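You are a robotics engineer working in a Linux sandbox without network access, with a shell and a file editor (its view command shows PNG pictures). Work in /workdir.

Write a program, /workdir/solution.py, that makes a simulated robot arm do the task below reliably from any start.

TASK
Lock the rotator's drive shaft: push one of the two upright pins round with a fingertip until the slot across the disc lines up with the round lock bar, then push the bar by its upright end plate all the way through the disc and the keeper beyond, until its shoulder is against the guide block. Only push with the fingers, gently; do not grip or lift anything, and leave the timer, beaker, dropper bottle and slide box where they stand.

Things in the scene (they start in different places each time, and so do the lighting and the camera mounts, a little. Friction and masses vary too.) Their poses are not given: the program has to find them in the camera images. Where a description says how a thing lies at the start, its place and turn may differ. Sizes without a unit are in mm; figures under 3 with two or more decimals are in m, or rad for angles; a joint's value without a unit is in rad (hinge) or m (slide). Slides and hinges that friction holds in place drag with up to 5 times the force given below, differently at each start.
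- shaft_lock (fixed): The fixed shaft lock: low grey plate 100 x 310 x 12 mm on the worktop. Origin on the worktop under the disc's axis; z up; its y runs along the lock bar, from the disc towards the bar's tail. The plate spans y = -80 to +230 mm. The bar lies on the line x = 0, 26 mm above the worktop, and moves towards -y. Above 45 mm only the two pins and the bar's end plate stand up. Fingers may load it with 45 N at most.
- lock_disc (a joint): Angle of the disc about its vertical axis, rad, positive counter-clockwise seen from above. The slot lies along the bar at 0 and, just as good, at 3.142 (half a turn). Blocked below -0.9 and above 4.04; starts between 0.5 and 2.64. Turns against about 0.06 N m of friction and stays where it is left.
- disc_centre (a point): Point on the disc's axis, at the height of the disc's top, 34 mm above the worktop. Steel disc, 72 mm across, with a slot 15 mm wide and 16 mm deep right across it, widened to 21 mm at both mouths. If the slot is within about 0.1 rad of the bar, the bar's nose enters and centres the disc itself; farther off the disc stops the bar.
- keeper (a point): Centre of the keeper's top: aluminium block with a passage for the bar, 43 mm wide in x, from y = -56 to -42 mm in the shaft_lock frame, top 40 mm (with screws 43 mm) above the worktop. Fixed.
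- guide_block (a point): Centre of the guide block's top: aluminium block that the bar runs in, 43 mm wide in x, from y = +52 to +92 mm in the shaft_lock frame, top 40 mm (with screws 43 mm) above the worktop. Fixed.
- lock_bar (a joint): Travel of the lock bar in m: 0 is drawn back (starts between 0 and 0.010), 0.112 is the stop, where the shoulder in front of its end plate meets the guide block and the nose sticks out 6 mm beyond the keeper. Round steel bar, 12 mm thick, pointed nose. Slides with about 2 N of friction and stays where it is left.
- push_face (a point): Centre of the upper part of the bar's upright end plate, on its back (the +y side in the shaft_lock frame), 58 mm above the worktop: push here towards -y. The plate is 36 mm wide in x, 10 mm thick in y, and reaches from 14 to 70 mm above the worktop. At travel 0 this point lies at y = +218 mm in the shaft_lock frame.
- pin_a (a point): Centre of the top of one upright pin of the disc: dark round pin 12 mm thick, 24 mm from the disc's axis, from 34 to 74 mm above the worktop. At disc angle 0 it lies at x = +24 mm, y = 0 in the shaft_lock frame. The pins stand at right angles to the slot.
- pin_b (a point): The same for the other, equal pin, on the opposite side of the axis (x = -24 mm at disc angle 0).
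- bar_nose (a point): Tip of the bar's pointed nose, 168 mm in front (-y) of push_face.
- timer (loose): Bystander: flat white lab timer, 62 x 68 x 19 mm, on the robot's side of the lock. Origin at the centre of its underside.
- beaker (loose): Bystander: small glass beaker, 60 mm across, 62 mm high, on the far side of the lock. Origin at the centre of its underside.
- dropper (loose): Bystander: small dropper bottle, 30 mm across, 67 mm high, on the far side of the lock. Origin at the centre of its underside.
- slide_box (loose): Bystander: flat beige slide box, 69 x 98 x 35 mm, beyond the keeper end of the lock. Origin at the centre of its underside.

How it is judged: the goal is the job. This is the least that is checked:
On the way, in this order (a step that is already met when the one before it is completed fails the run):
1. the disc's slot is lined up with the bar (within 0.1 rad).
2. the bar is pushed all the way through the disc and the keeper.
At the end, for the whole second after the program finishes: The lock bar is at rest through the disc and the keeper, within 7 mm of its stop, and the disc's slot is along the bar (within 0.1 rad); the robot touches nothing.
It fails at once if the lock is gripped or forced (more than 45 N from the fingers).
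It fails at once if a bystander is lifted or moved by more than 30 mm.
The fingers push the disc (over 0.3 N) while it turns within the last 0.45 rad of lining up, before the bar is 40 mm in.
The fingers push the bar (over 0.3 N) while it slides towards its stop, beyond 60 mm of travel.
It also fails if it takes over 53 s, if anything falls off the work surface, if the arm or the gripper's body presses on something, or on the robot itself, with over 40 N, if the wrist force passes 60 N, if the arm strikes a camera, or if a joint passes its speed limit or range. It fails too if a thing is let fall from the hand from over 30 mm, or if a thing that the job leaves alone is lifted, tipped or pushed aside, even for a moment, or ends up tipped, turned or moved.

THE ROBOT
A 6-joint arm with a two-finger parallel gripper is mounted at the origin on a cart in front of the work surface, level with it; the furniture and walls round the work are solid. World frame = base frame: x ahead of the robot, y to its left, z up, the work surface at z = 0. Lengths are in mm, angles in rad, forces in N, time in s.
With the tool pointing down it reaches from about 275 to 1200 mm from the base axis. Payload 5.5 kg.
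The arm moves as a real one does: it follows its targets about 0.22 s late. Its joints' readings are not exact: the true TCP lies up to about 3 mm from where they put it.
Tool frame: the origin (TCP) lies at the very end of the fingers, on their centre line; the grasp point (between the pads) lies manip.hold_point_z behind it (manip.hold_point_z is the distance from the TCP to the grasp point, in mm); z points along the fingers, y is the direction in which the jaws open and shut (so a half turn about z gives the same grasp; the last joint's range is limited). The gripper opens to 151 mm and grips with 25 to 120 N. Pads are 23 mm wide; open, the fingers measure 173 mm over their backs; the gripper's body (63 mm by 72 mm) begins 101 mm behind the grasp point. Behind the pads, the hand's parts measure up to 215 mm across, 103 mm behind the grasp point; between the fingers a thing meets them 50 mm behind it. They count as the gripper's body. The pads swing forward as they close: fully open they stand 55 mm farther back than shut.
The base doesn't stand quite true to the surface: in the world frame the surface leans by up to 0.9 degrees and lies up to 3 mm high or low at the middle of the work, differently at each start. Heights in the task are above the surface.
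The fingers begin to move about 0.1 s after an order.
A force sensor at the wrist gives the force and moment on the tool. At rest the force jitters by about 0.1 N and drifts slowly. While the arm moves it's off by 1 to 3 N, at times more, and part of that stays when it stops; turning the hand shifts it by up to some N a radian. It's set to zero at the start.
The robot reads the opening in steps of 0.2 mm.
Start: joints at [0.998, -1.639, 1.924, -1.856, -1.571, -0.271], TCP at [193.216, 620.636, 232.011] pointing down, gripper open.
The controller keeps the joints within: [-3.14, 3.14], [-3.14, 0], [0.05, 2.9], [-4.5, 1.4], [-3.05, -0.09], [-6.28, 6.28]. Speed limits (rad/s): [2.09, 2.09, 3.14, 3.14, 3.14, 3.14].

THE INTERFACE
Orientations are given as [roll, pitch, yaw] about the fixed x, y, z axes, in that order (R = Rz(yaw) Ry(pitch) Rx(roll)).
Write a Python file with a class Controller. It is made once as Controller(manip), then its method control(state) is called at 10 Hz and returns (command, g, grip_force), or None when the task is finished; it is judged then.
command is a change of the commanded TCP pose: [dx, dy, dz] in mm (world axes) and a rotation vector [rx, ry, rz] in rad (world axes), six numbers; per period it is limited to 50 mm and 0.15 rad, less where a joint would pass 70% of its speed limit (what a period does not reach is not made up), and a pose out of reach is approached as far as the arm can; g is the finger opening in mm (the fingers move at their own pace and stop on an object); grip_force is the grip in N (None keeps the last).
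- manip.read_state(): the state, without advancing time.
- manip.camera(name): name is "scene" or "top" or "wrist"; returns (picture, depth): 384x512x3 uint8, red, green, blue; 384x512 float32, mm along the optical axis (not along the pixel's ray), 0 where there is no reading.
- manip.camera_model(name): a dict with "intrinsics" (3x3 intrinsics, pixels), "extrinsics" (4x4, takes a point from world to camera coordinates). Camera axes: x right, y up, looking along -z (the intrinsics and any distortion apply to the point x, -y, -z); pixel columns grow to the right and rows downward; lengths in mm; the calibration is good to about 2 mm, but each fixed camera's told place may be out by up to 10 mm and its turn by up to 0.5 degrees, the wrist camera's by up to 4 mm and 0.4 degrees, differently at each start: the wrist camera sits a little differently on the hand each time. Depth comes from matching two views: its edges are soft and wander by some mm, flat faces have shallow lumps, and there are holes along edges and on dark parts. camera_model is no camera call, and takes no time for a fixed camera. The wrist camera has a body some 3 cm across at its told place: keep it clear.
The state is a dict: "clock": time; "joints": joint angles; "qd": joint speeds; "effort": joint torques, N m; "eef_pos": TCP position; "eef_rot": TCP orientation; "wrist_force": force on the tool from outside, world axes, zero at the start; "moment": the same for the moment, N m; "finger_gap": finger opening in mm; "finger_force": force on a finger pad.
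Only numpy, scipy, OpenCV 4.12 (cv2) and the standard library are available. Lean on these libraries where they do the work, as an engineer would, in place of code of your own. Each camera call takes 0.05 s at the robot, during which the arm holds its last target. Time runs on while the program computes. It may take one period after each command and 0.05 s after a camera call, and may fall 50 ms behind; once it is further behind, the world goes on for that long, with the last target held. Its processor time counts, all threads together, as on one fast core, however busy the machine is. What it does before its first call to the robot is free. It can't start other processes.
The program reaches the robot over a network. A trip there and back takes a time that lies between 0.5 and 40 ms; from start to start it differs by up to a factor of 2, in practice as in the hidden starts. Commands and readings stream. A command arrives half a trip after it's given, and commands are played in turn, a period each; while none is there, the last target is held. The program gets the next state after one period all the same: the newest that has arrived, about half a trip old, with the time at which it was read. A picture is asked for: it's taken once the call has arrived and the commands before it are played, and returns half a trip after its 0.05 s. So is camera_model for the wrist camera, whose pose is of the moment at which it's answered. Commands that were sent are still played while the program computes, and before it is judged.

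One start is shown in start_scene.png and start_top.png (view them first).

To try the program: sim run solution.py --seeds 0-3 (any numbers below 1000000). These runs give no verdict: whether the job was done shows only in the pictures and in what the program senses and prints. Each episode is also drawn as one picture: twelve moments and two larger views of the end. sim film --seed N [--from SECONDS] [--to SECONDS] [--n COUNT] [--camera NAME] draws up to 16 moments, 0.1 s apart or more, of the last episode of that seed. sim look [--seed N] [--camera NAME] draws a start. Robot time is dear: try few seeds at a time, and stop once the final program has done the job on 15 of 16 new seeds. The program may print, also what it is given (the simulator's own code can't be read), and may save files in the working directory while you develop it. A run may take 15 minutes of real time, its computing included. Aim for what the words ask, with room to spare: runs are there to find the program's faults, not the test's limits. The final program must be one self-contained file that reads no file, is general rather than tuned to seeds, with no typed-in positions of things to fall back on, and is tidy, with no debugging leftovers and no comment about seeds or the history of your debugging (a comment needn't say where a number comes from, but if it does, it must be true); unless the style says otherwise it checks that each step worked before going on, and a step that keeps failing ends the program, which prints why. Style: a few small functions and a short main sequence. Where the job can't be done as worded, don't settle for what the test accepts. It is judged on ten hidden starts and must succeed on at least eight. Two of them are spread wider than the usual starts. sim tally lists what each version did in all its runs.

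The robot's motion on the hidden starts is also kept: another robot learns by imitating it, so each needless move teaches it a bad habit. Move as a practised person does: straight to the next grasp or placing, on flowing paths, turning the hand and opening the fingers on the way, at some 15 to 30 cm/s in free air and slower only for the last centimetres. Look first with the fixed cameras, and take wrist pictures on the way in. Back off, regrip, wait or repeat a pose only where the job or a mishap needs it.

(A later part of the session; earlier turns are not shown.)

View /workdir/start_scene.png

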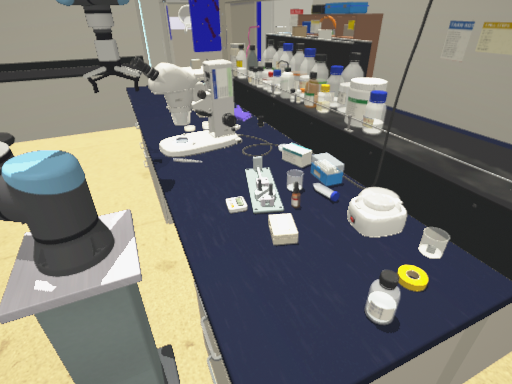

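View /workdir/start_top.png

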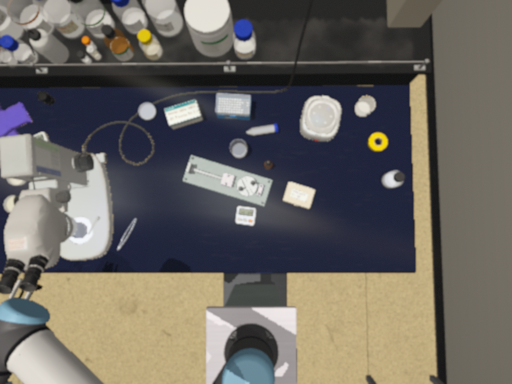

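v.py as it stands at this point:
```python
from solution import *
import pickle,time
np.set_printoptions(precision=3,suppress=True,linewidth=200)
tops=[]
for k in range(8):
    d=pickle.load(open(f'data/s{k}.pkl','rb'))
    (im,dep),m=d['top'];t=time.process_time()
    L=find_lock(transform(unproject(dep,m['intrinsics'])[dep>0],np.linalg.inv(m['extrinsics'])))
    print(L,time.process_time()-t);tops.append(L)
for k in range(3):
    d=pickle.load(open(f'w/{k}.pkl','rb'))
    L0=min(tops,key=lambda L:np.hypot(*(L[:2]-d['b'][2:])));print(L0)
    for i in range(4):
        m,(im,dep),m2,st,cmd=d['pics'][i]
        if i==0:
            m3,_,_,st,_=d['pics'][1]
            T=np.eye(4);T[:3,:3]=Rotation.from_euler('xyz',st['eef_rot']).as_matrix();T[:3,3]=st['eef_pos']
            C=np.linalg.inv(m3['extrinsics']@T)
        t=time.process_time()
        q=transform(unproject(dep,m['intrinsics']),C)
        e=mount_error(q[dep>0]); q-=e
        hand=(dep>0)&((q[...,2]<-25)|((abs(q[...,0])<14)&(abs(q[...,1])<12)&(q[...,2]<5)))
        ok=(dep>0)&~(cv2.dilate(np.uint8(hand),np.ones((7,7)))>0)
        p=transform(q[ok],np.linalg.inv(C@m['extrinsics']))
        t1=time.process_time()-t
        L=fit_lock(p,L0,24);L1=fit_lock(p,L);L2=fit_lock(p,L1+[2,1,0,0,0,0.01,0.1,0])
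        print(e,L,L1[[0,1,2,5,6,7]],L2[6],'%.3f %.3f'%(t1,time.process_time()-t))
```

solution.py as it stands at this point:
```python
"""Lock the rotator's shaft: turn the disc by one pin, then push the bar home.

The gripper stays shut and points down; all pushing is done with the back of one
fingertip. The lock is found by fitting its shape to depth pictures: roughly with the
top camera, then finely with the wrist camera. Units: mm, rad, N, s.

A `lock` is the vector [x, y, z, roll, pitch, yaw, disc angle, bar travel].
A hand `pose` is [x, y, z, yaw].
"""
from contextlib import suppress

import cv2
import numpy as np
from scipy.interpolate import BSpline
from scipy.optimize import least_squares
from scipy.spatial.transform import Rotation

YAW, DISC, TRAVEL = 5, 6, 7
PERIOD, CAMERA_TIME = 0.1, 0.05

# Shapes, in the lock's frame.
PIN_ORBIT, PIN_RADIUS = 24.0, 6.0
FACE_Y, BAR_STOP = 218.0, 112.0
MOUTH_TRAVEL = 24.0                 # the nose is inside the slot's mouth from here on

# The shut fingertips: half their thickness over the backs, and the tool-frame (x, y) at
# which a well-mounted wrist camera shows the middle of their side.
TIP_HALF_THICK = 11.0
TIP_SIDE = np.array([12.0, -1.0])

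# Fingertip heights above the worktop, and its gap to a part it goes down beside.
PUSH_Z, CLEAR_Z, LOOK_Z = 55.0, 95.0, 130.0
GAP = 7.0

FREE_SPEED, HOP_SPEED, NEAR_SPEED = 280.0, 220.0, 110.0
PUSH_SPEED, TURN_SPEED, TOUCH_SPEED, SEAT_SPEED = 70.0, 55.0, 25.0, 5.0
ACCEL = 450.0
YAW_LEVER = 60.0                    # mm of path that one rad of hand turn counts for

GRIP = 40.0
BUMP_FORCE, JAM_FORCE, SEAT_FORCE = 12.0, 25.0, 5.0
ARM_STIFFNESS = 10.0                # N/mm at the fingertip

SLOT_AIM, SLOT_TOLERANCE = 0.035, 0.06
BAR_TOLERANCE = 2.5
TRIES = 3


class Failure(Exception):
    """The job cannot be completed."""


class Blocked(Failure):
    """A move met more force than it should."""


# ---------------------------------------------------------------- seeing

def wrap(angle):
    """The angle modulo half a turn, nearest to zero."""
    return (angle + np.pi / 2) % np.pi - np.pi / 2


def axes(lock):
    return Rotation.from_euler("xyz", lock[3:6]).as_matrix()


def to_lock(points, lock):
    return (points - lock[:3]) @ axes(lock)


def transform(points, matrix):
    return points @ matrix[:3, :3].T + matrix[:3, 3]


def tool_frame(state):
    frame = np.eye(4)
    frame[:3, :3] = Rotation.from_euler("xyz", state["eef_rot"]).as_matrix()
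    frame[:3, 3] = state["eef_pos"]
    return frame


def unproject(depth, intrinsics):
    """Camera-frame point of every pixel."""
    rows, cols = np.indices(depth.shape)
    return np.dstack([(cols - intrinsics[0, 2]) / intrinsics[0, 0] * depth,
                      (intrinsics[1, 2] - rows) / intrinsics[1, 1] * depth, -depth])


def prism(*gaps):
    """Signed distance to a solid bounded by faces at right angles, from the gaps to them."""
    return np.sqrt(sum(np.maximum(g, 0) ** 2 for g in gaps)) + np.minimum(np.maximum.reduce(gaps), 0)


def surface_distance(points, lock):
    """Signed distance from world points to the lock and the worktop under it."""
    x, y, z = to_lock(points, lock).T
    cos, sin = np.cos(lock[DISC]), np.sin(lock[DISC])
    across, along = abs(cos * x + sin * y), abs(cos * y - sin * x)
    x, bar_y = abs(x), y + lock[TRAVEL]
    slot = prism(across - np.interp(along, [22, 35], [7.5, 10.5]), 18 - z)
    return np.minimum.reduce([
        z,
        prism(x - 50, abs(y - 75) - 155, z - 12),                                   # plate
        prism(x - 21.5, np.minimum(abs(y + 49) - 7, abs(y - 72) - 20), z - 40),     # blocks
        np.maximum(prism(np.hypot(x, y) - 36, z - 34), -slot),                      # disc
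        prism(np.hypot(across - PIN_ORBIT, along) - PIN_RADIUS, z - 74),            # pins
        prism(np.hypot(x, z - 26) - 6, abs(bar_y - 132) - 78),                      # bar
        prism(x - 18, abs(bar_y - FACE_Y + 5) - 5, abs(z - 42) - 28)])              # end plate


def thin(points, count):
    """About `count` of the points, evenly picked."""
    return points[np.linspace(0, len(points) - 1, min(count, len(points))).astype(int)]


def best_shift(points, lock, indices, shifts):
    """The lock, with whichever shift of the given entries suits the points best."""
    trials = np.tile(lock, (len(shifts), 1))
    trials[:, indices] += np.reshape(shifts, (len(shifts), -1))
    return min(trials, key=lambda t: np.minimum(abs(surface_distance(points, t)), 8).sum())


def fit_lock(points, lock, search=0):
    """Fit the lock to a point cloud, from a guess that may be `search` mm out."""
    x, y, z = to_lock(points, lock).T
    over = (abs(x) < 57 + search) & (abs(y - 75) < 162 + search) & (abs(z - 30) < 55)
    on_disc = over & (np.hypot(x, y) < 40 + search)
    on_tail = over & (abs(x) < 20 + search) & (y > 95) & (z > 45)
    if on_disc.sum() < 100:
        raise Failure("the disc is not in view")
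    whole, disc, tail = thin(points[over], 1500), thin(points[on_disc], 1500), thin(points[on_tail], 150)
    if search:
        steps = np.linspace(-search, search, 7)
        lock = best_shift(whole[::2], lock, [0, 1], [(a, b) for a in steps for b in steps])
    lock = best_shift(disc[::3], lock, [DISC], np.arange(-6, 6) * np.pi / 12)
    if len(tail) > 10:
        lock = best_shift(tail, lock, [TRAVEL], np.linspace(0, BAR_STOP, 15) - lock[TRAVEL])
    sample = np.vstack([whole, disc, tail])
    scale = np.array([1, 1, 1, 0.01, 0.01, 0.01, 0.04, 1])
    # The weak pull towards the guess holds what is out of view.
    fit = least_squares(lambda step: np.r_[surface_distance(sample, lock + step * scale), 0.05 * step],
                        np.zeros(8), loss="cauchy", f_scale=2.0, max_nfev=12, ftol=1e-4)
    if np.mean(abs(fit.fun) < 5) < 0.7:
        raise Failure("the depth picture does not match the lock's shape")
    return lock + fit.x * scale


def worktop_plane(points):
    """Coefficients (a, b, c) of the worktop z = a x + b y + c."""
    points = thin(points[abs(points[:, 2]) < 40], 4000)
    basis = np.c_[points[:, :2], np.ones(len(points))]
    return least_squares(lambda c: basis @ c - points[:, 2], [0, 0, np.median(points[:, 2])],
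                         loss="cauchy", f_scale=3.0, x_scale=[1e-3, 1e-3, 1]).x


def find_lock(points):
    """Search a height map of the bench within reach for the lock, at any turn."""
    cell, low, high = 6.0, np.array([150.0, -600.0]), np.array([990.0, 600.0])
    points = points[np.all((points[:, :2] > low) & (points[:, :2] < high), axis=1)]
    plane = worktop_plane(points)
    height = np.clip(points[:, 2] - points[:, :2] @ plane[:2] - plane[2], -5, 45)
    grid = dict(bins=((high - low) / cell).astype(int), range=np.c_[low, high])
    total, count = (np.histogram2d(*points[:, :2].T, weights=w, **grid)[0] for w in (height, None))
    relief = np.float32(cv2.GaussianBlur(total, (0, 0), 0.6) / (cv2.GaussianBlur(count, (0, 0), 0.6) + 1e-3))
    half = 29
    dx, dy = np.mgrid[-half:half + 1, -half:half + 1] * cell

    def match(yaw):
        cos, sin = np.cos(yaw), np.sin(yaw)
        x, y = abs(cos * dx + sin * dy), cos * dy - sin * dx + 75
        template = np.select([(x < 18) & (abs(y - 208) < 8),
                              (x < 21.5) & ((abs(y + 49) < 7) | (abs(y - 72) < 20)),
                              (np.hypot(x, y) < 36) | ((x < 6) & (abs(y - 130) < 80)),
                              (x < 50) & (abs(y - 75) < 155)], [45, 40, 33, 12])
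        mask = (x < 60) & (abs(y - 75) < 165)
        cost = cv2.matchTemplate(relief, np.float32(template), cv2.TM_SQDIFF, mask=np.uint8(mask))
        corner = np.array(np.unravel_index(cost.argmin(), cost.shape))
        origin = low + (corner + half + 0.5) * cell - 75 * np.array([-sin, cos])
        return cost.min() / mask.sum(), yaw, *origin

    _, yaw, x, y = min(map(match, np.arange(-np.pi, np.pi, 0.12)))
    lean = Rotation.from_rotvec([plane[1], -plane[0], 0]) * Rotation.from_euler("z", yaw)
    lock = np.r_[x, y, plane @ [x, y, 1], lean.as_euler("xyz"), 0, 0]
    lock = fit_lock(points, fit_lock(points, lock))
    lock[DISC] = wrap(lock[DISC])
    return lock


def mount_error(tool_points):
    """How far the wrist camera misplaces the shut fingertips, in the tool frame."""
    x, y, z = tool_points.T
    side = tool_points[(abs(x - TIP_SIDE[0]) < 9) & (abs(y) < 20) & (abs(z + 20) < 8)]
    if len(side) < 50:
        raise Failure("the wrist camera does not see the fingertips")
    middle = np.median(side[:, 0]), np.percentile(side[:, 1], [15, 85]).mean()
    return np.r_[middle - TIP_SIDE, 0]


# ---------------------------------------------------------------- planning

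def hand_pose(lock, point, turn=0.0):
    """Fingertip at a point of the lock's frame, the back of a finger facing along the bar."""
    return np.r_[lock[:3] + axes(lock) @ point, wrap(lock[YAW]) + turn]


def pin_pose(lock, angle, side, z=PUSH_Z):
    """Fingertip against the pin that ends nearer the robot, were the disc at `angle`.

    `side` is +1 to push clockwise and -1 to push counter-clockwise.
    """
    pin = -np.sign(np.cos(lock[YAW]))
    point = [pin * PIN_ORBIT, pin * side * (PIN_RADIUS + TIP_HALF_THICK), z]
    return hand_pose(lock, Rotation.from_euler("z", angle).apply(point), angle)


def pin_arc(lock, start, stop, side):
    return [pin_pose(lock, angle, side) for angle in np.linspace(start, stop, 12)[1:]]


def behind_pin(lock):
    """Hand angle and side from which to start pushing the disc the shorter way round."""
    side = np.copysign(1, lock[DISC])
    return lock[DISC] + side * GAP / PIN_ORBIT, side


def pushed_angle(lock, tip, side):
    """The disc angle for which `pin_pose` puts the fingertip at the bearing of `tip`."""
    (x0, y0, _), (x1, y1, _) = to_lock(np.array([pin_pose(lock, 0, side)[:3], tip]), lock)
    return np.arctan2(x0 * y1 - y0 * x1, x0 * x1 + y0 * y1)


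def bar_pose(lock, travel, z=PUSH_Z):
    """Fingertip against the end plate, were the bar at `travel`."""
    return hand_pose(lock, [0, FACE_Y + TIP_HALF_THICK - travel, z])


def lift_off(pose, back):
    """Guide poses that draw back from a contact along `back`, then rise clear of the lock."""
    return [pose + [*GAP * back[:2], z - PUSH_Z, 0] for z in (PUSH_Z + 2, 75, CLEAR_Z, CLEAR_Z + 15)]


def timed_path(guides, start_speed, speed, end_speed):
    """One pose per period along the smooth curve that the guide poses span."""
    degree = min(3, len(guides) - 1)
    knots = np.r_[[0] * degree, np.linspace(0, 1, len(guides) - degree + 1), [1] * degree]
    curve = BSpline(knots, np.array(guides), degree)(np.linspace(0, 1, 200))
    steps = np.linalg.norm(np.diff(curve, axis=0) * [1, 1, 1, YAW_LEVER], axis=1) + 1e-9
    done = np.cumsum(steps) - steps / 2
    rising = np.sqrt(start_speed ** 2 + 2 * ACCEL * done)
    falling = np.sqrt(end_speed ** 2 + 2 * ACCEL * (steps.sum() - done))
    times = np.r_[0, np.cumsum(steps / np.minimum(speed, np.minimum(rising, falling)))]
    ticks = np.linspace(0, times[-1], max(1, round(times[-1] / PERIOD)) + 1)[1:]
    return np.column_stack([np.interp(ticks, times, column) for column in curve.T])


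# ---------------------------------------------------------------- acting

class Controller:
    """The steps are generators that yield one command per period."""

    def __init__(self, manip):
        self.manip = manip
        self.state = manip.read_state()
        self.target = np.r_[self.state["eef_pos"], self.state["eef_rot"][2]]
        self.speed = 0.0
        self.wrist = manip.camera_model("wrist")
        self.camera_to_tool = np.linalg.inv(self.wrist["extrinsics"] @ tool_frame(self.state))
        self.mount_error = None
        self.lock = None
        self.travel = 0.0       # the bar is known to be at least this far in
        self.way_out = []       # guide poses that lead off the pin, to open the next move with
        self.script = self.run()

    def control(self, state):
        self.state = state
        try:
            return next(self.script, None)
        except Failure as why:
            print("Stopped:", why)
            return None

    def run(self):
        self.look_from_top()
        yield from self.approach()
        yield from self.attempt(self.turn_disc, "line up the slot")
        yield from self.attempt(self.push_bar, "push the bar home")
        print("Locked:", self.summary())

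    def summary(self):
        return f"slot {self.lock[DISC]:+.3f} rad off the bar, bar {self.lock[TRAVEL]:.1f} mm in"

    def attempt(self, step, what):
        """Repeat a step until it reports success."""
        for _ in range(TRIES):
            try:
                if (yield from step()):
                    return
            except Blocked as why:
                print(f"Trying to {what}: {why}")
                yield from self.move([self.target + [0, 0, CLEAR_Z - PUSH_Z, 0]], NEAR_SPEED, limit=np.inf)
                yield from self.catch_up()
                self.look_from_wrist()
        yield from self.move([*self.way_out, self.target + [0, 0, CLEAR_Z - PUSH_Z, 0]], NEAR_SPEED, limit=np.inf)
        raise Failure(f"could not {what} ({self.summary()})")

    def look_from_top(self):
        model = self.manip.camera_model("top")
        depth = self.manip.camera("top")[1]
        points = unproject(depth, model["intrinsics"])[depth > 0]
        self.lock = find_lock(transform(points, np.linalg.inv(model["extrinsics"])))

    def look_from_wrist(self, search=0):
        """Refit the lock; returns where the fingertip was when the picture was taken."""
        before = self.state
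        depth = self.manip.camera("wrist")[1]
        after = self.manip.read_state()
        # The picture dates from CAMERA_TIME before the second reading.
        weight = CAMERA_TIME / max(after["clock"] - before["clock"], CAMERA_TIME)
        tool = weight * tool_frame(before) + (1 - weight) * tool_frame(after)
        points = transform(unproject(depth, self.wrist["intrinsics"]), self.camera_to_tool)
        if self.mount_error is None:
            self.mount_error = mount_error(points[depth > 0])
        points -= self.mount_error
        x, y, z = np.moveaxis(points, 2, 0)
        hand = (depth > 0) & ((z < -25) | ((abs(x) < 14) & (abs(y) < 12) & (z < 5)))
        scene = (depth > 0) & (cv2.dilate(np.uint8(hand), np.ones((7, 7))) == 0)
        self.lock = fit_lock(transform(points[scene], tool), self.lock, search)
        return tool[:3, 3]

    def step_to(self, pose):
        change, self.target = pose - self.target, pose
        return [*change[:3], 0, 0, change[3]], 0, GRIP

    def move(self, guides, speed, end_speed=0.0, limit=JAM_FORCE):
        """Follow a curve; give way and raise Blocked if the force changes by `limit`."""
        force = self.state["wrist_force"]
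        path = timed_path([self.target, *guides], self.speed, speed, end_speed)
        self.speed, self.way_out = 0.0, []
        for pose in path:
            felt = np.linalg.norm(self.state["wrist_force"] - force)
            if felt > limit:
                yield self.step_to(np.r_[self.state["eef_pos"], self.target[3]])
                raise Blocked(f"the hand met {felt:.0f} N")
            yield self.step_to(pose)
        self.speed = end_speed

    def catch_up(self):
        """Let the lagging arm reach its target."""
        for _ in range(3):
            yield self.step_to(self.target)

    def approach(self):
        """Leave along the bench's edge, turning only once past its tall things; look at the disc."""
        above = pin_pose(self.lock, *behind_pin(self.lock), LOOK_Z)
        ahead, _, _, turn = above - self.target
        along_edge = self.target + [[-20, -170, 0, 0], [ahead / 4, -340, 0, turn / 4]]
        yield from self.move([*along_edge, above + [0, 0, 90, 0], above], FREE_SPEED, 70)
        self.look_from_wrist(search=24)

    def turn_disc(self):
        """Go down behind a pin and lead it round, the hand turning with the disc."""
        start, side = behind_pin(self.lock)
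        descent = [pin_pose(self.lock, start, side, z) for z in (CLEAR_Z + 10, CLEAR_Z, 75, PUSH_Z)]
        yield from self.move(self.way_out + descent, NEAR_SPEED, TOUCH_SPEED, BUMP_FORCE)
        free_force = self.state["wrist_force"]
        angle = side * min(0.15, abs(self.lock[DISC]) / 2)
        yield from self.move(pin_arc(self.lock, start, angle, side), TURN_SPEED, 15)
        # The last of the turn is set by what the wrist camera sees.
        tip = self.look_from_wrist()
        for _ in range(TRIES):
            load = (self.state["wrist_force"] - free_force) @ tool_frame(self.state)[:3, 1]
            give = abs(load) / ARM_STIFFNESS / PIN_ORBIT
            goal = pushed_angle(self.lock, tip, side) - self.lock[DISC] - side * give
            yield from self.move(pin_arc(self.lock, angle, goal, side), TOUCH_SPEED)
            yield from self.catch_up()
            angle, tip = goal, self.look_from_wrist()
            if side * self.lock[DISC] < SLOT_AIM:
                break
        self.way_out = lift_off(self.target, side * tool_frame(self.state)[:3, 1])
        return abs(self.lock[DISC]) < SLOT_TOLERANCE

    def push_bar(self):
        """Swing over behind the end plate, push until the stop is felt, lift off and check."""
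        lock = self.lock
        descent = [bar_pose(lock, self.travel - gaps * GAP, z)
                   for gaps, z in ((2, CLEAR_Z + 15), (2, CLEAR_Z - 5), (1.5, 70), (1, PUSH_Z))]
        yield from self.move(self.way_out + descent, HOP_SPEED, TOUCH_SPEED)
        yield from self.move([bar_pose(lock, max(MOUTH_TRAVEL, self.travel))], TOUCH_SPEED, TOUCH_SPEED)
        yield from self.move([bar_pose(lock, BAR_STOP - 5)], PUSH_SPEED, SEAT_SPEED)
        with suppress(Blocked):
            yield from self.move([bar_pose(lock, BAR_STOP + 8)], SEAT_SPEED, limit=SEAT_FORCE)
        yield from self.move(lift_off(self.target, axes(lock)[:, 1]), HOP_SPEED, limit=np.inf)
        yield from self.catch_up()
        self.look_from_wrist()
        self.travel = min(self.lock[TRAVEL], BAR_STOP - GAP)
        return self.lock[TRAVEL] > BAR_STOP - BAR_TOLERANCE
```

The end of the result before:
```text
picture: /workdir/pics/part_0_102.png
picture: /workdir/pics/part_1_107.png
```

```bash
cd /workdir; rm r/*; cat solution.py dbg_tail.py > dbg.py; cat >> dbg.py <<'E'
_D=Controller
class Controller(_D):
    def control(s,st):
        if st['clock']>9.5: s.script=iter(())
        return super().control(st)
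E
sim run dbg.py --seeds 102,105,107
```

View /workdir/pics/part_0_102.png

```text
seed 102: ran (10.91 s, 0.42 s of it while the program computed)
  peaks (forces smoothed over 0.04 s; joint_speed as a share of its limit): {'wrist_N': 25.42, 'joint_speed': 0.49}
  printed:
    0.93 0.94 top [432.754, -127.469, 5.169, 0.013, 0.007, -0.322, -1.155, 5.798]
    n 305 0.83 3.7 [422.858, -117.552, -6.147, 0.011, 0.008, -0.341, -0.37, 5.798] tip [ 17.9  28.5 166. ]
    0.99 5.7 [421.735, -134.34, -6.211, 0.009, 0.007, -0.325, -1.184, 4.141] tip [-21.8  39.5  55. ]
    Trying to line up the slot: the hand met 26 N
    0.99 7.8 [422.048, -134.864, -6.127, 0.009, 0.005, -0.325, -1.174, 3.802] tip [-26.1  22.3  92.3]
    mount [2.00481596 0.24569165 0.        ]
    422_-134
seed 105: ran (10.89 s, 0.28 s of it while the program computed)
  peaks (forces smoothed over 0.04 s; joint_speed as a share of its limit): {'wrist_N': 17.79, 'joint_speed': 0.35}
  printed:
    0.94 0.93 top [526.344, 21.575, -3.514, 0.007, 0.018, -0.281, 1.295, 3.18]
    n 269 0.76 3.4 [528.245, 36.339, 4.519, 0.001, 0.013, -0.29, 1.27, 3.18] tip [ 11.2 -32.6 147.5]
    0.73 6.0 [528.055, 42.76, 3.958, 0.001, 0.011, -0.285, 1.615, 51.873] tip [-15.9 -29.   55.6]
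    mount [1.87893276 3.99925122 0.        ]
    528_42
seed 107: ran (10.83 s, 0.39 s of it while the program computed)
  peaks (forces smoothed over 0.04 s; joint_speed as a share of its limit): {'wrist_N': 1.15, 'joint_speed': 0.36}
  printed:
    0.94 0.95 top [564.09, -164.971, -8.638, -0.01, -0.018, -0.056, 1.522, -1.425]
    n 292 0.82 4.1 [561.996, -190.472, -1.713, 0.003, 0.009, -0.062, 1.585, 92.896] tip [ 11.8  19.2 148.3]
    0.76 7.2 [560.253, -189.253, -1.463, 0.004, 0.004, -0.079, 1.456, 99.529] tip [-15.1 -24.4  54.9]
    mount [0.82521493 1.31097818 0.        ]
    560_-189
seed 102 drawn, picture: /workdir/pics/film_42_102.png
seed 105 drawn, picture: /workdir/pics/film_42_105.png
seed 107 drawn, picture: /workdir/pics/film_42_107.png
3 run
```

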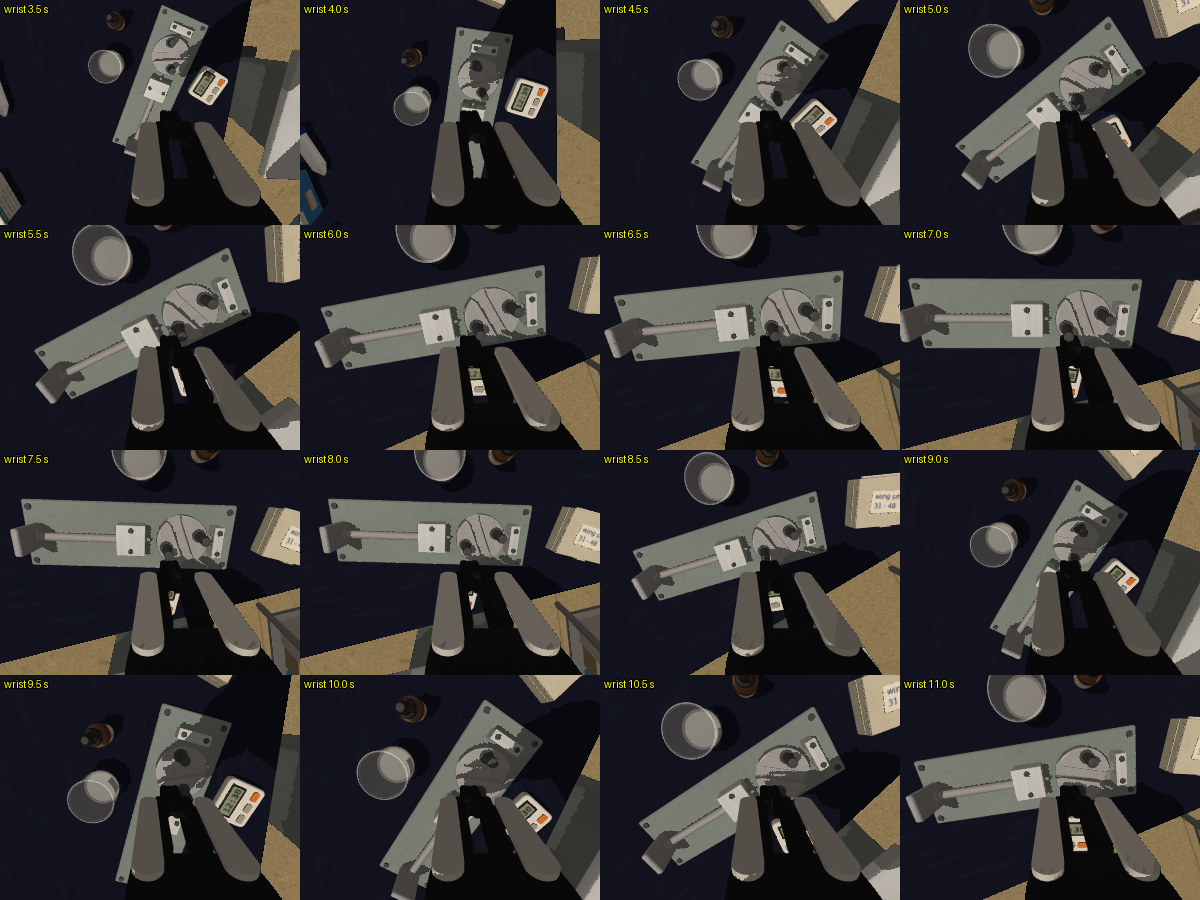

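```bash
cd /workdir; cp solution.py old.py; mkdir -p keep; cp r/* keep/; python3 - <<'E'
s=open('solution.py').read()
def rep(a,b):
    global s
    assert s.count(a)==1,a
    s=s.replace(a,b)
a=s.index('def fit_lock');b=s.index('def find_lock')
s=s[:a]+'''def worktop_plane(points):
    """Coefficients (a, b, c) of the worktop z = a x + b y + c."""
    points = thin(points[abs(points[:, 2]) < 40], 2000)
    basis = np.c_[points[:, :2], np.ones(len(points))]
    return least_squares(lambda c: basis @ c - points[:, 2], [0, 0, np.median(points[:, 2])],
                         loss="cauchy", f_scale=2.0, x_scale=[1e-3, 1e-3, 1], ftol=1e-4).x


def stand_on(plane, x, y, yaw):
    """Place and turn of a lock that stands on the plane."""
    lean = Rotation.from_rotvec([plane[1], -plane[0], 0]) * Rotation.from_euler("z", yaw)
    return np.r_[x, y, plane @ [x, y, 1], lean.as_euler("xyz")]


def relocate(points, lock):
    """Bring a guess that may be SEARCH mm out near enough for `fit_lock`."""
    lock = np.r_[stand_on(worktop_plane(points), *lock[[0, 1, YAW]]), lock[DISC:]]
    x, y, z = to_lock(points, lock).T
    near = thin(points[(abs(x) < 50 + SEARCH) & (abs(y) < 95 + SEARCH) & (abs(z - 30) < 55)], 600)
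    steps = np.linspace(-SEARCH, SEARCH, 9)
    return best_shift(near, lock, [0, 1], [(a, b) for a in steps for b in steps])


def fit_lock(points, lock):
    """Fit the lock to a point cloud; also returns the share of the points that agree."""
    x, y, z = to_lock(points, lock).T
    over = (abs(x) < 57) & (abs(y - 75) < 162) & (abs(z - 30) < 55)
    on_disc = over & (np.hypot(x, y) < 42)
    on_tail = over & (abs(x) < 22) & (y > 95) & (z > 50)
    if on_disc.sum() < 100:
        return lock, 0.0
    whole, disc, tail = thin(points[over], 1500), thin(points[on_disc], 1500), thin(points[on_tail], 150)
    lock = best_shift(disc[::3], lock, [DISC], np.arange(-6, 6) * np.pi / 12)
    if len(tail) > 10:
        lock = best_shift(tail, lock, [TRAVEL], np.linspace(0, BAR_STOP, 15) - lock[TRAVEL])
    sample = np.vstack([whole, disc, tail])
    scale = np.array([1, 1, 1, 0.01, 0.01, 0.01, 0.04, 1])
    # The weak pull towards the guess holds what is out of view.
    fit = least_squares(lambda step: np.r_[surface_distance(sample, lock + step * scale), 0.05 * step],
                        np.zeros(8), loss="cauchy", f_scale=2.0, max_nfev=12, ftol=1e-4)
    return lock + fit.x * scale, np.mean(abs(fit.fun) < 5)


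'''+s[b:]
rep('''    lean = Rotation.from_rotvec([plane[1], -plane[0], 0]) * Rotation.from_euler("z", yaw)
    lock = np.r_[x, y, plane @ [x, y, 1], lean.as_euler("xyz"), 0, 0]
    lock = fit_lock(points, fit_lock(points, lock))
''','''    lock, _ = fit_lock(points, np.r_[stand_on(plane, x, y, yaw), 0, 0])
    lock, agreement = fit_lock(points, lock)
    if agreement < TOP_AGREEMENT:
        raise Failure("the top camera shows nothing shaped like the lock")
''')
rep('''SLOT_AIM,''' + ' SLOT_TOLERANCE =','''SEARCH = 28.0                       # how far the top camera may misplace the lock
TOP_AGREEMENT, WRIST_AGREEMENT = 0.8, 0.94
SLOT_AIM, SLOT_TOLERANCE =''')
a=s.index('    def look_from_wrist');b=s.index('    def step_to')
s=s[:a]+'''    def wrist_cloud(self):
        """World points of a wrist picture, less the hand, and where the fingertip was then."""
        before = self.manip.read_state()
        depth = self.manip.camera("wrist")[1]
        after = self.manip.read_state()
        # The picture dates from CAMERA_TIME before the second reading.
        weight = CAMERA_TIME / max(after["clock"] - before["clock"], CAMERA_TIME)
        tool = weight * tool_frame(before) + (1 - weight) * tool_frame(after)
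        points = transform(unproject(depth, self.wrist["intrinsics"]), self.camera_to_tool)
        if self.mount_error is None:
            self.mount_error = mount_error(points[depth > 0])
        points -= self.mount_error
        x, y, z = np.moveaxis(points, 2, 0)
        hand = (depth > 0) & ((z < -25) | ((abs(x) < 14) & (abs(y) < 12) & (z < 5)))
        scene = (depth > 0) & (cv2.dilate(np.uint8(hand), np.ones((7, 7))) == 0)
        return transform(points[scene], tool), tool[:3, 3]

    def look_from_wrist(self, search=False):
        """Refit the lock; returns where the fingertip was when the picture was taken."""
        guess = self.lock
        for _ in range(TRIES):
            points, tip = self.wrist_cloud()
            guess, agreement = fit_lock(points, relocate(points, guess) if search else guess)
            if agreement > WRIST_AGREEMENT:
                self.lock = guess
                return tip
            search = True
        raise Failure("the wrist pictures do not match the lock's shape")

'''+s[b:]
rep("search=24","search=True")
rep('''        tip = self.look_from_wrist()
        for _ in range(TRIES):
''','''        self.lock[DISC] = angle
        tip = self.look_from_wrist()
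        for _ in range(TRIES):
            lead = pushed_angle(self.lock, tip, side) - self.lock[DISC]
            if abs(lead) > 1.2 * GAP / PIN_ORBIT:
                break           # the fingertip has missed the pin
''')
rep("goal = pushed_angle(self.lock, tip, side) - self.lock[DISC] - side * give","goal = lead - side * give")
open('solution.py','w').write(s)
E
cat > stress.py <<'E'
from solution import *
import pickle,glob,time,sys
np.set_printoptions(precision=3,suppress=True,linewidth=200)
def cl(dep,K,C,tool):
    q=transform(unproject(dep,K),C);q-=mount_error(q[dep>0]);x,y,z=np.moveaxis(q,2,0)
    hand=(dep>0)&((z<-25)|((abs(x)<14)&(abs(y)<12)&(z<5)))
    return transform(q[(dep>0)&(cv2.dilate(np.uint8(hand),np.ones((7,7)))==0)],tool)
rng=np.random.default_rng(0)
for f in sorted(glob.glob(sys.argv[1]+'/*.pkl')):
    d=pickle.load(open(f,'rb'));n,(im,dep),m=d['pics'][0]
    L0=find_lock(transform(unproject(dep,m['intrinsics'])[dep>0],np.linalg.inv(m['extrinsics'])))
    n,(im,dep),m,L1,me,C=d['pics'][1]
    i=min(range(20,48),key=lambda i:-(d['log'][i+1][0]['clock']-d['log'][i][0]['clock']))
    p=cl(dep,m['intrinsics'],C,tool_frame(d['log'][i][0]))
    t=time.process_time();L,a=fit_lock(p,relocate(p,L0));t=time.process_time()-t
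    T,b=fit_lock(p,fit_lock(p,L)[0]);print(f,L0[:3]-T[:3],L,'%.3f %.3f t%.2f'%(a,b,t))
    E=[]
    for k in range(int(sys.argv[2])):
        G=T+rng.uniform(-1,1,8)*[28,28,18,.04,.04,.04,.25,0];G[7]=rng.uniform(0,10)
        L,a=fit_lock(p,relocate(p,G));E.append([np.hypot(*(L-T)[:2]),abs(L[5]-T[5]),abs(L[6]-T[6]),-a])
    print('   worst',np.max(E,0),'median',np.median(E,0))
E
OMP_NUM_THREADS=1 python3 stress.py keep 60
```

```text
keep/422_-134.pkl [12.128  4.436  9.356] [ 420.733 -131.839   -4.262    0.011    0.008   -0.32    -1.165    5.02 ] 1.000 0.999 t0.07
   worst [ 0.273  0.007  0.007 -0.997] median [ 0.08   0.002  0.002 -0.999]
keep/528_42.pkl [10.111 15.476 -8.887] [516.096   5.755   5.475   0.002   0.011  -0.286   1.342   4.715] 0.997 0.998 t0.11
   worst [ 0.266  0.004  0.008 -0.994] median [ 0.095  0.001  0.003 -0.997]
keep/560_-189.pkl [  0.495 -12.325  -9.216] [ 563.765 -152.298    0.53     0.002    0.009   -0.064    1.55    -1.274] 0.996 0.997 t0.07
   worst [ 0.193  0.005  0.011 -0.995] median [ 0.092  0.002  0.002 -0.998]
```

```bash
cd /workdir; rm r/*; cat solution.py dbg_tail.py > dbg.py; sim run dbg.py --seeds 102,105,107 | grep -v drawn
```

```text
seed 102: ran (15.42 s, 0.17 s of it while the program computed)
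  peaks (forces smoothed over 0.04 s; joint_speed as a share of its limit): {'wrist_N': 16.42, 'joint_speed': 0.38}
  printed:
    0.93 0.94 top [432.945, -127.381, 5.133, 0.014, 0.005, -0.318, -1.159, 3.693]
    n 290 1.00 3.6 [421.36, -132.92, -6.297, 0.011, 0.008, -0.323, -1.176, 4.394] tip [ 14.8  43.2 165.9]
    0.99 6.3 [421.717, -134.544, -6.238, 0.009, 0.007, -0.325, -0.357, 3.852] tip [-17.6  24.8  55.3]
    0.99 7.3 [422.195, -134.864, -6.097, 0.008, 0.005, -0.325, 0.003, 13.538] tip [-25.   16.7  55. ]
    0.99 14.0 [421.058, -134.106, -6.388, 0.008, 0.008, -0.323, 0.012, 111.929] tip [  1.7 124.5 109.3]
    Locked: slot +0.012 rad off the bar, bar 111.9 mm in
    mount [2.07519959 0.44423102 0.        ]
    421_-134
seed 105: ran (16.06 s, 0.43 s of it while the program computed)
  peaks (forces smoothed over 0.04 s; joint_speed as a share of its limit): {'wrist_N': 17.55, 'joint_speed': 0.35}
  printed:
    0.94 0.94 top [526.209, 21.221, -3.368, 0.004, 0.023, -0.284, 1.309, 2.874]
    n 240 1.00 3.5 [515.429, 5.647, 4.456, 0.001, 0.011, -0.295, 1.361, 5.032] tip [ 15.9   0.7 147.6]
    1.00 6.3 [516.221, 5.859, 4.116, 0.002, 0.011, -0.293, 0.334, 3.388] tip [-17.3 -24.1  56. ]
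    1.00 7.2 [516.411, 5.811, 4.162, 0.001, 0.011, -0.288, 0.007, 2.71] tip [-24.  -17.1  55.7]
    0.99 14.6 [515.785, 6.067, 3.642, 0.0, 0.011, -0.286, -0.009, 112.031] tip [  1.  122.7 110.1]
    Locked: slot -0.009 rad off the bar, bar 112.0 mm in
    mount [1.78068728 4.78330478 0.        ]
    515_6
seed 107: ran (17.02 s, 0.38 s of it while the program computed)
  peaks (forces smoothed over 0.04 s; joint_speed as a share of its limit): {'wrist_N': 14.08, 'joint_speed': 0.36}
  printed:
    0.94 0.94 top [564.231, -164.681, -8.681, -0.01, -0.017, -0.059, 1.524, -1.274]
    n 273 1.00 4.0 [563.782, -153.42, -1.492, 0.002, 0.009, -0.062, 1.553, -1.274] tip [ 12.6 -17.7 148.1]
    1.00 7.0 [564.769, -154.011, -1.608, 0.004, 0.004, -0.062, 0.293, -1.274] tip [-17.5 -23.1  55.9]
    1.00 7.9 [564.99, -154.125, -1.621, 0.003, 0.004, -0.063, 0.037, 1.421] tip [-23.6 -17.8  55.8]
    1.00 8.4 [564.954, -153.877, -1.625, 0.003, 0.003, -0.064, 0.017, 0.57] tip [-23.7 -17.6  55.9]
    0.99 15.6 [564.388, -153.612, -2.682, 0.003, 0.005, -0.06, 0.007, 111.992] tip [  1.4 123.1 110.1]
    Locked: slot +0.007 rad off the bar, bar 112.0 mm in
    mount [0.58830062 2.01282566 0.        ]
    564_-153
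3 run
```

```bash
cd /workdir; sim run solution.py --seeds 200-215 | grep -v "printed:" > final.txt; grep -v drawn final.txt; cat > v.py <<'E'
import cv2,numpy as np,re
fs=re.findall(r'picture: (\S+)',open('final.txt').read())
ims=[cv2.resize(cv2.imread(f)[675:,:600],None,fx=.75,fy=.75) for f in fs]
cv2.imwrite('pics/ends.png',np.vstack([np.hstack(ims[i:i+4]) for i in range(0,16,4)]))
E
python3 v.py
```

View /workdir/pics/ends.png

```text
seed 200: ran (16.23 s, 0.33 s of it while the program computed)
  peaks (forces smoothed over 0.04 s; joint_speed as a share of its limit): {'wrist_N': 17.16, 'joint_speed': 0.33}
    Locked: slot +0.019 rad off the bar, bar 112.1 mm in
seed 201: ran (15.52 s, 0.28 s of it while the program computed)
  peaks (forces smoothed over 0.04 s; joint_speed as a share of its limit): {'wrist_N': 21.9, 'joint_speed': 0.34}
    Locked: slot +0.011 rad off the bar, bar 112.2 mm in
seed 202: ran (16.08 s, 0.24 s of it while the program computed)
  peaks (forces smoothed over 0.04 s; joint_speed as a share of its limit): {'wrist_N': 13.3, 'joint_speed': 0.38}
    Locked: slot +0.006 rad off the bar, bar 112.1 mm in
seed 203: ran (15.87 s, 0.21 s of it while the program computed)
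  peaks (forces smoothed over 0.04 s; joint_speed as a share of its limit): {'wrist_N': 16.13, 'joint_speed': 0.34}
    Locked: slot -0.007 rad off the bar, bar 112.3 mm in
seed 204: ran (15.17 s, 0.26 s of it while the program computed)
  peaks (forces smoothed over 0.04 s; joint_speed as a share of its limit): {'wrist_N': 17.45, 'joint_speed': 0.33}
    Locked: slot +0.002 rad off the bar, bar 111.6 mm in
seed 205: ran (16.07 s, 0.38 s of it while the program computed)
  peaks (forces smoothed over 0.04 s; joint_speed as a share of its limit): {'wrist_N': 14.33, 'joint_speed': 0.35}
    Locked: slot +0.016 rad off the bar, bar 112.3 mm in
seed 206: ran (14.99 s, 0.43 s of it while the program computed)
  peaks (forces smoothed over 0.04 s; joint_speed as a share of its limit): {'wrist_N': 21.45, 'joint_speed': 0.36}
    Locked: slot -0.010 rad off the bar, bar 111.8 mm in
seed 207: ran (14.82 s, 0.27 s of it while the program computed)
  peaks (forces smoothed over 0.04 s; joint_speed as a share of its limit): {'wrist_N': 18.02, 'joint_speed': 0.34}
    Locked: slot +0.010 rad off the bar, bar 111.6 mm in
seed 208: ran (14.39 s, 0.34 s of it while the program computed)
  peaks (forces smoothed over 0.04 s; joint_speed as a share of its limit): {'wrist_N': 18.93, 'joint_speed': 0.31}
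    Locked: slot -0.004 rad off the bar, bar 111.9 mm in
seed 209: ran (14.86 s, 0.15 s of it while the program computed)
  peaks (forces smoothed over 0.04 s; joint_speed as a share of its limit): {'wrist_N': 17.47, 'joint_speed': 0.34}
    Locked: slot -0.001 rad off the bar, bar 112.4 mm in
seed 210: ran (14.8 s, 0.17 s of it while the program computed)
  peaks (forces smoothed over 0.04 s; joint_speed as a share of its limit): {'wrist_N': 12.91, 'joint_speed': 0.41}
    Locked: slot +0.018 rad off the bar, bar 112.7 mm in
seed 211: ran (15.62 s, 0.28 s of it while the program computed)
  peaks (forces smoothed over 0.04 s; joint_speed as a share of its limit): {'wrist_N': 22.33, 'joint_speed': 0.38}
    Locked: slot -0.003 rad off the bar, bar 112.0 mm in
seed 212: ran (15.51 s, 0.17 s of it while the program computed)
  peaks (forces smoothed over 0.04 s; joint_speed as a share of its limit): {'wrist_N': 18.62, 'joint_speed': 0.41}
    Locked: slot +0.009 rad off the bar, bar 112.3 mm in
seed 213: ran (15.97 s, 0.33 s of it while the program computed)
  peaks (forces smoothed over 0.04 s; joint_speed as a share of its limit): {'wrist_N': 20.53, 'joint_speed': 0.33}
    Locked: slot +0.016 rad off the bar, bar 111.9 mm in
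seed 214: ran (15.84 s, 0.21 s of it while the program computed)
  peaks (forces smoothed over 0.04 s; joint_speed as a share of its limit): {'wrist_N': 16.67, 'joint_speed': 0.35}
    Locked: slot -0.007 rad off the bar, bar 111.5 mm in
seed 215: ran (16.02 s, 0.21 s of it while the program computed)
  peaks (forces smoothed over 0.04 s; joint_speed as a share of its limit): {'wrist_N': 18.87, 'joint_speed': 0.38}
    Locked: slot +0.009 rad off the bar, bar 112.3 mm in
16 run
```

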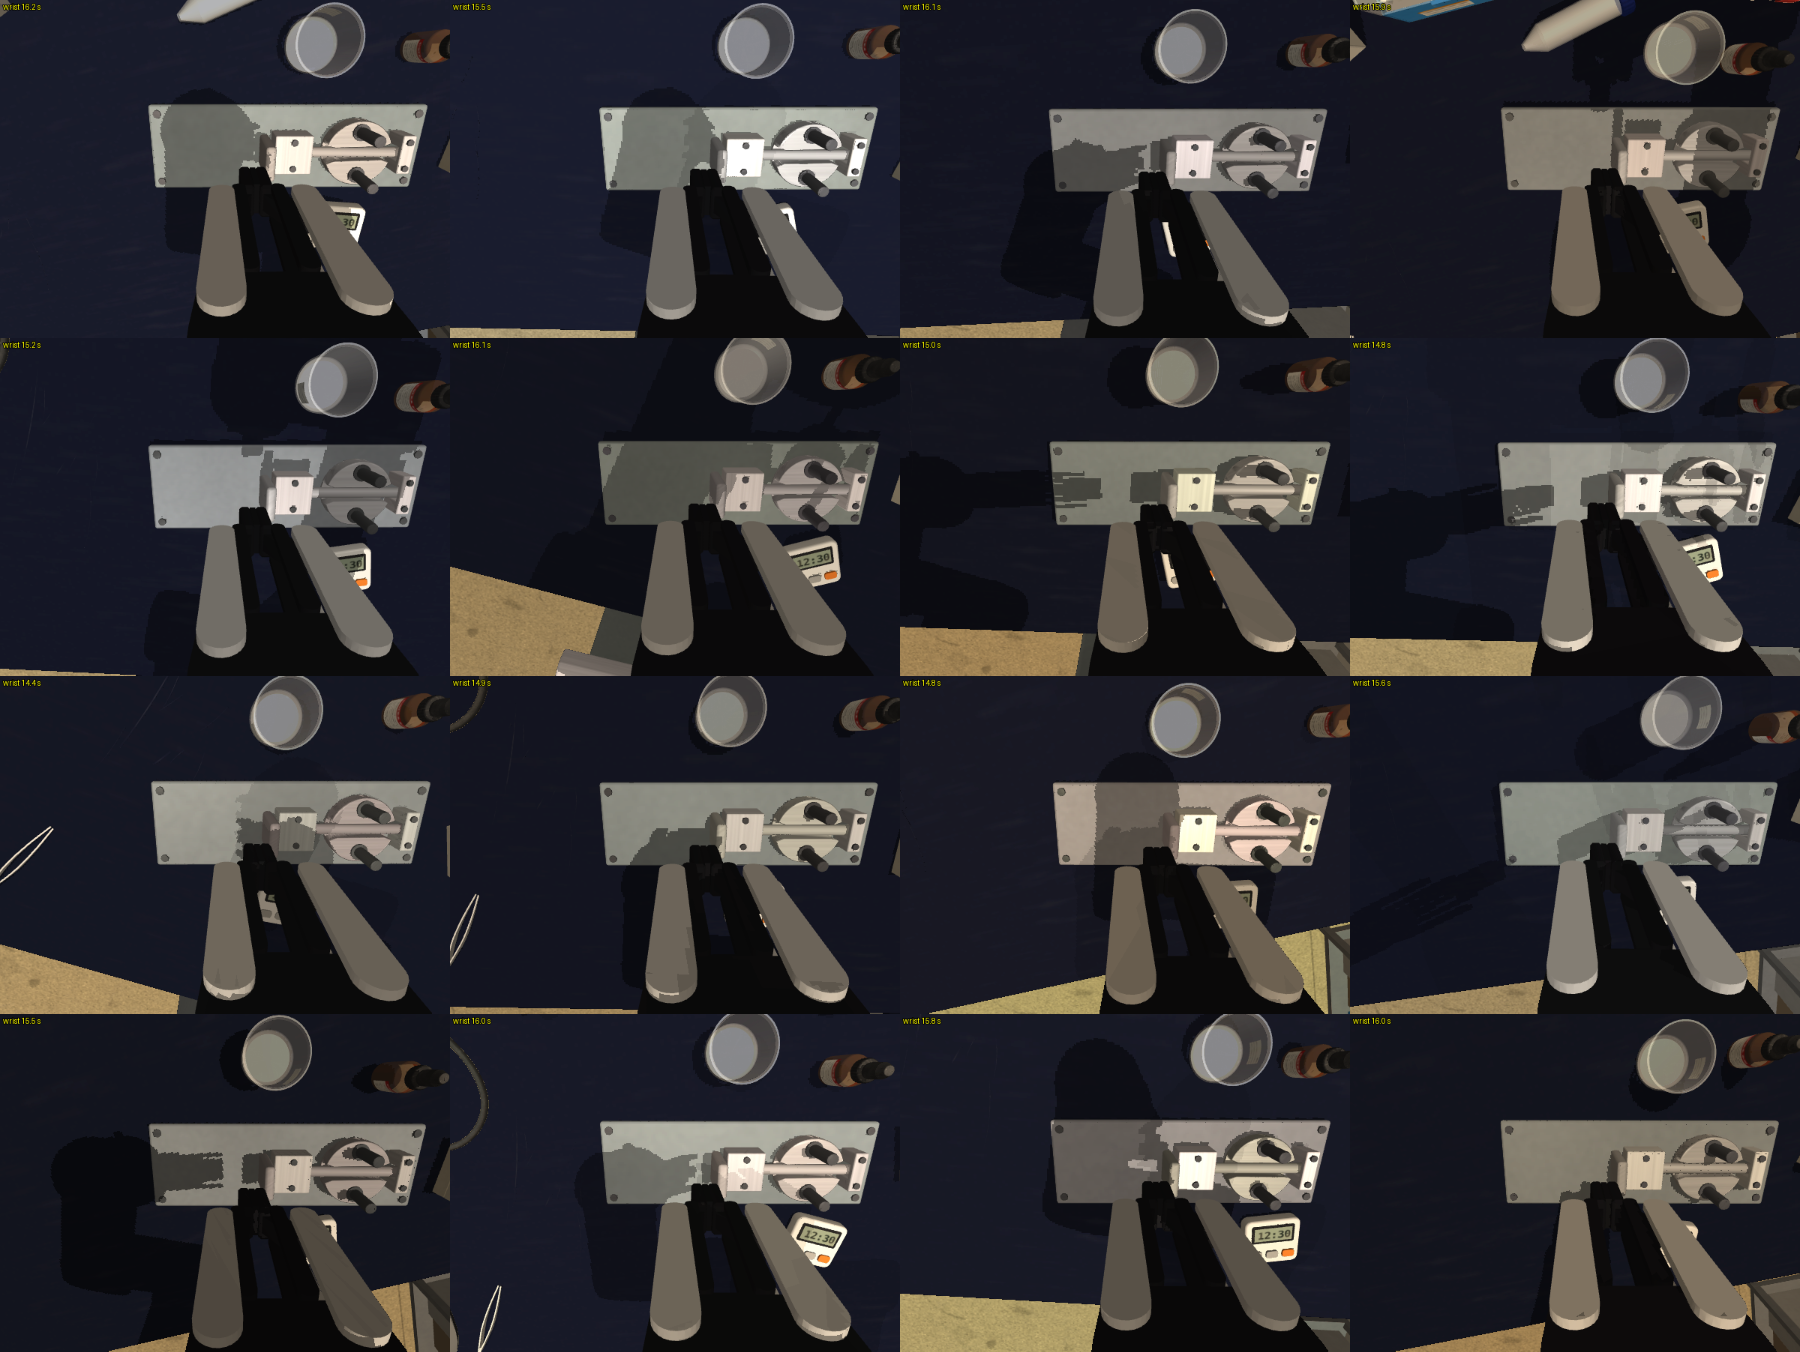

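```bash
cd /workdir; sim tally | tail -20; grep -nE "seed|pickle|open\(" solution.py; rm -rf r keep w data old.py dbg*.py fault.py ex1.py grab.py per.py lib.py v.py tr.py chk.py clr.py stress.py final.txt __pycache__; ls
```

```text
version 1, grab.py: 8 runs, on seeds 0-7; peak wrist force 0 N, highest fall 0 mm, largest shift of a thing to be left alone 0 mm
version 2, ex1.py: 3 runs, on seeds 0,3-4; peak wrist force 0 N, highest fall 0 mm, largest shift of a thing to be left alone 0 mm
version 3, dbg.py: 1 runs, on seeds 0; peak wrist force 19 N, highest fall 0 mm, largest shift of a thing to be left alone 0 mm
version 4, dbg.py: 4 runs, on seeds 2-5; peak wrist force 21 N, highest fall 0 mm, largest shift of a thing to be left alone 0 mm
version 5, dbg.py: 6 runs, on seeds 10-15; peak wrist force 20 N, highest fall 0 mm, largest shift of a thing to be left alone 0 mm
version 6, fault.py: 1 runs, on seeds 20; peak wrist force 25 N, highest fall 0 mm, largest shift of a thing to be left alone 0 mm
version 7, solution.py: 16 runs, on seeds 100-115; peak wrist force 61 N, highest fall 0 mm, largest shift of a thing to be left alone 0 mm
version 8, dbg.py: 3 runs, on seeds 102,105,107; peak wrist force 25 N, highest fall 0 mm, largest shift of a thing to be left alone 0 mm
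version 9, dbg.py: 3 runs, on seeds 102,105,107; peak wrist force 18 N, highest fall 0 mm, largest shift of a thing to be left alone 0 mm
version 10, solution.py as it stands: 16 runs, on seeds 200-215; peak wrist force 22 N, highest fall 0 mm, largest shift of a thing to be left alone 0 mm
pics
solution.py
start_scene.png
start_top.png
```

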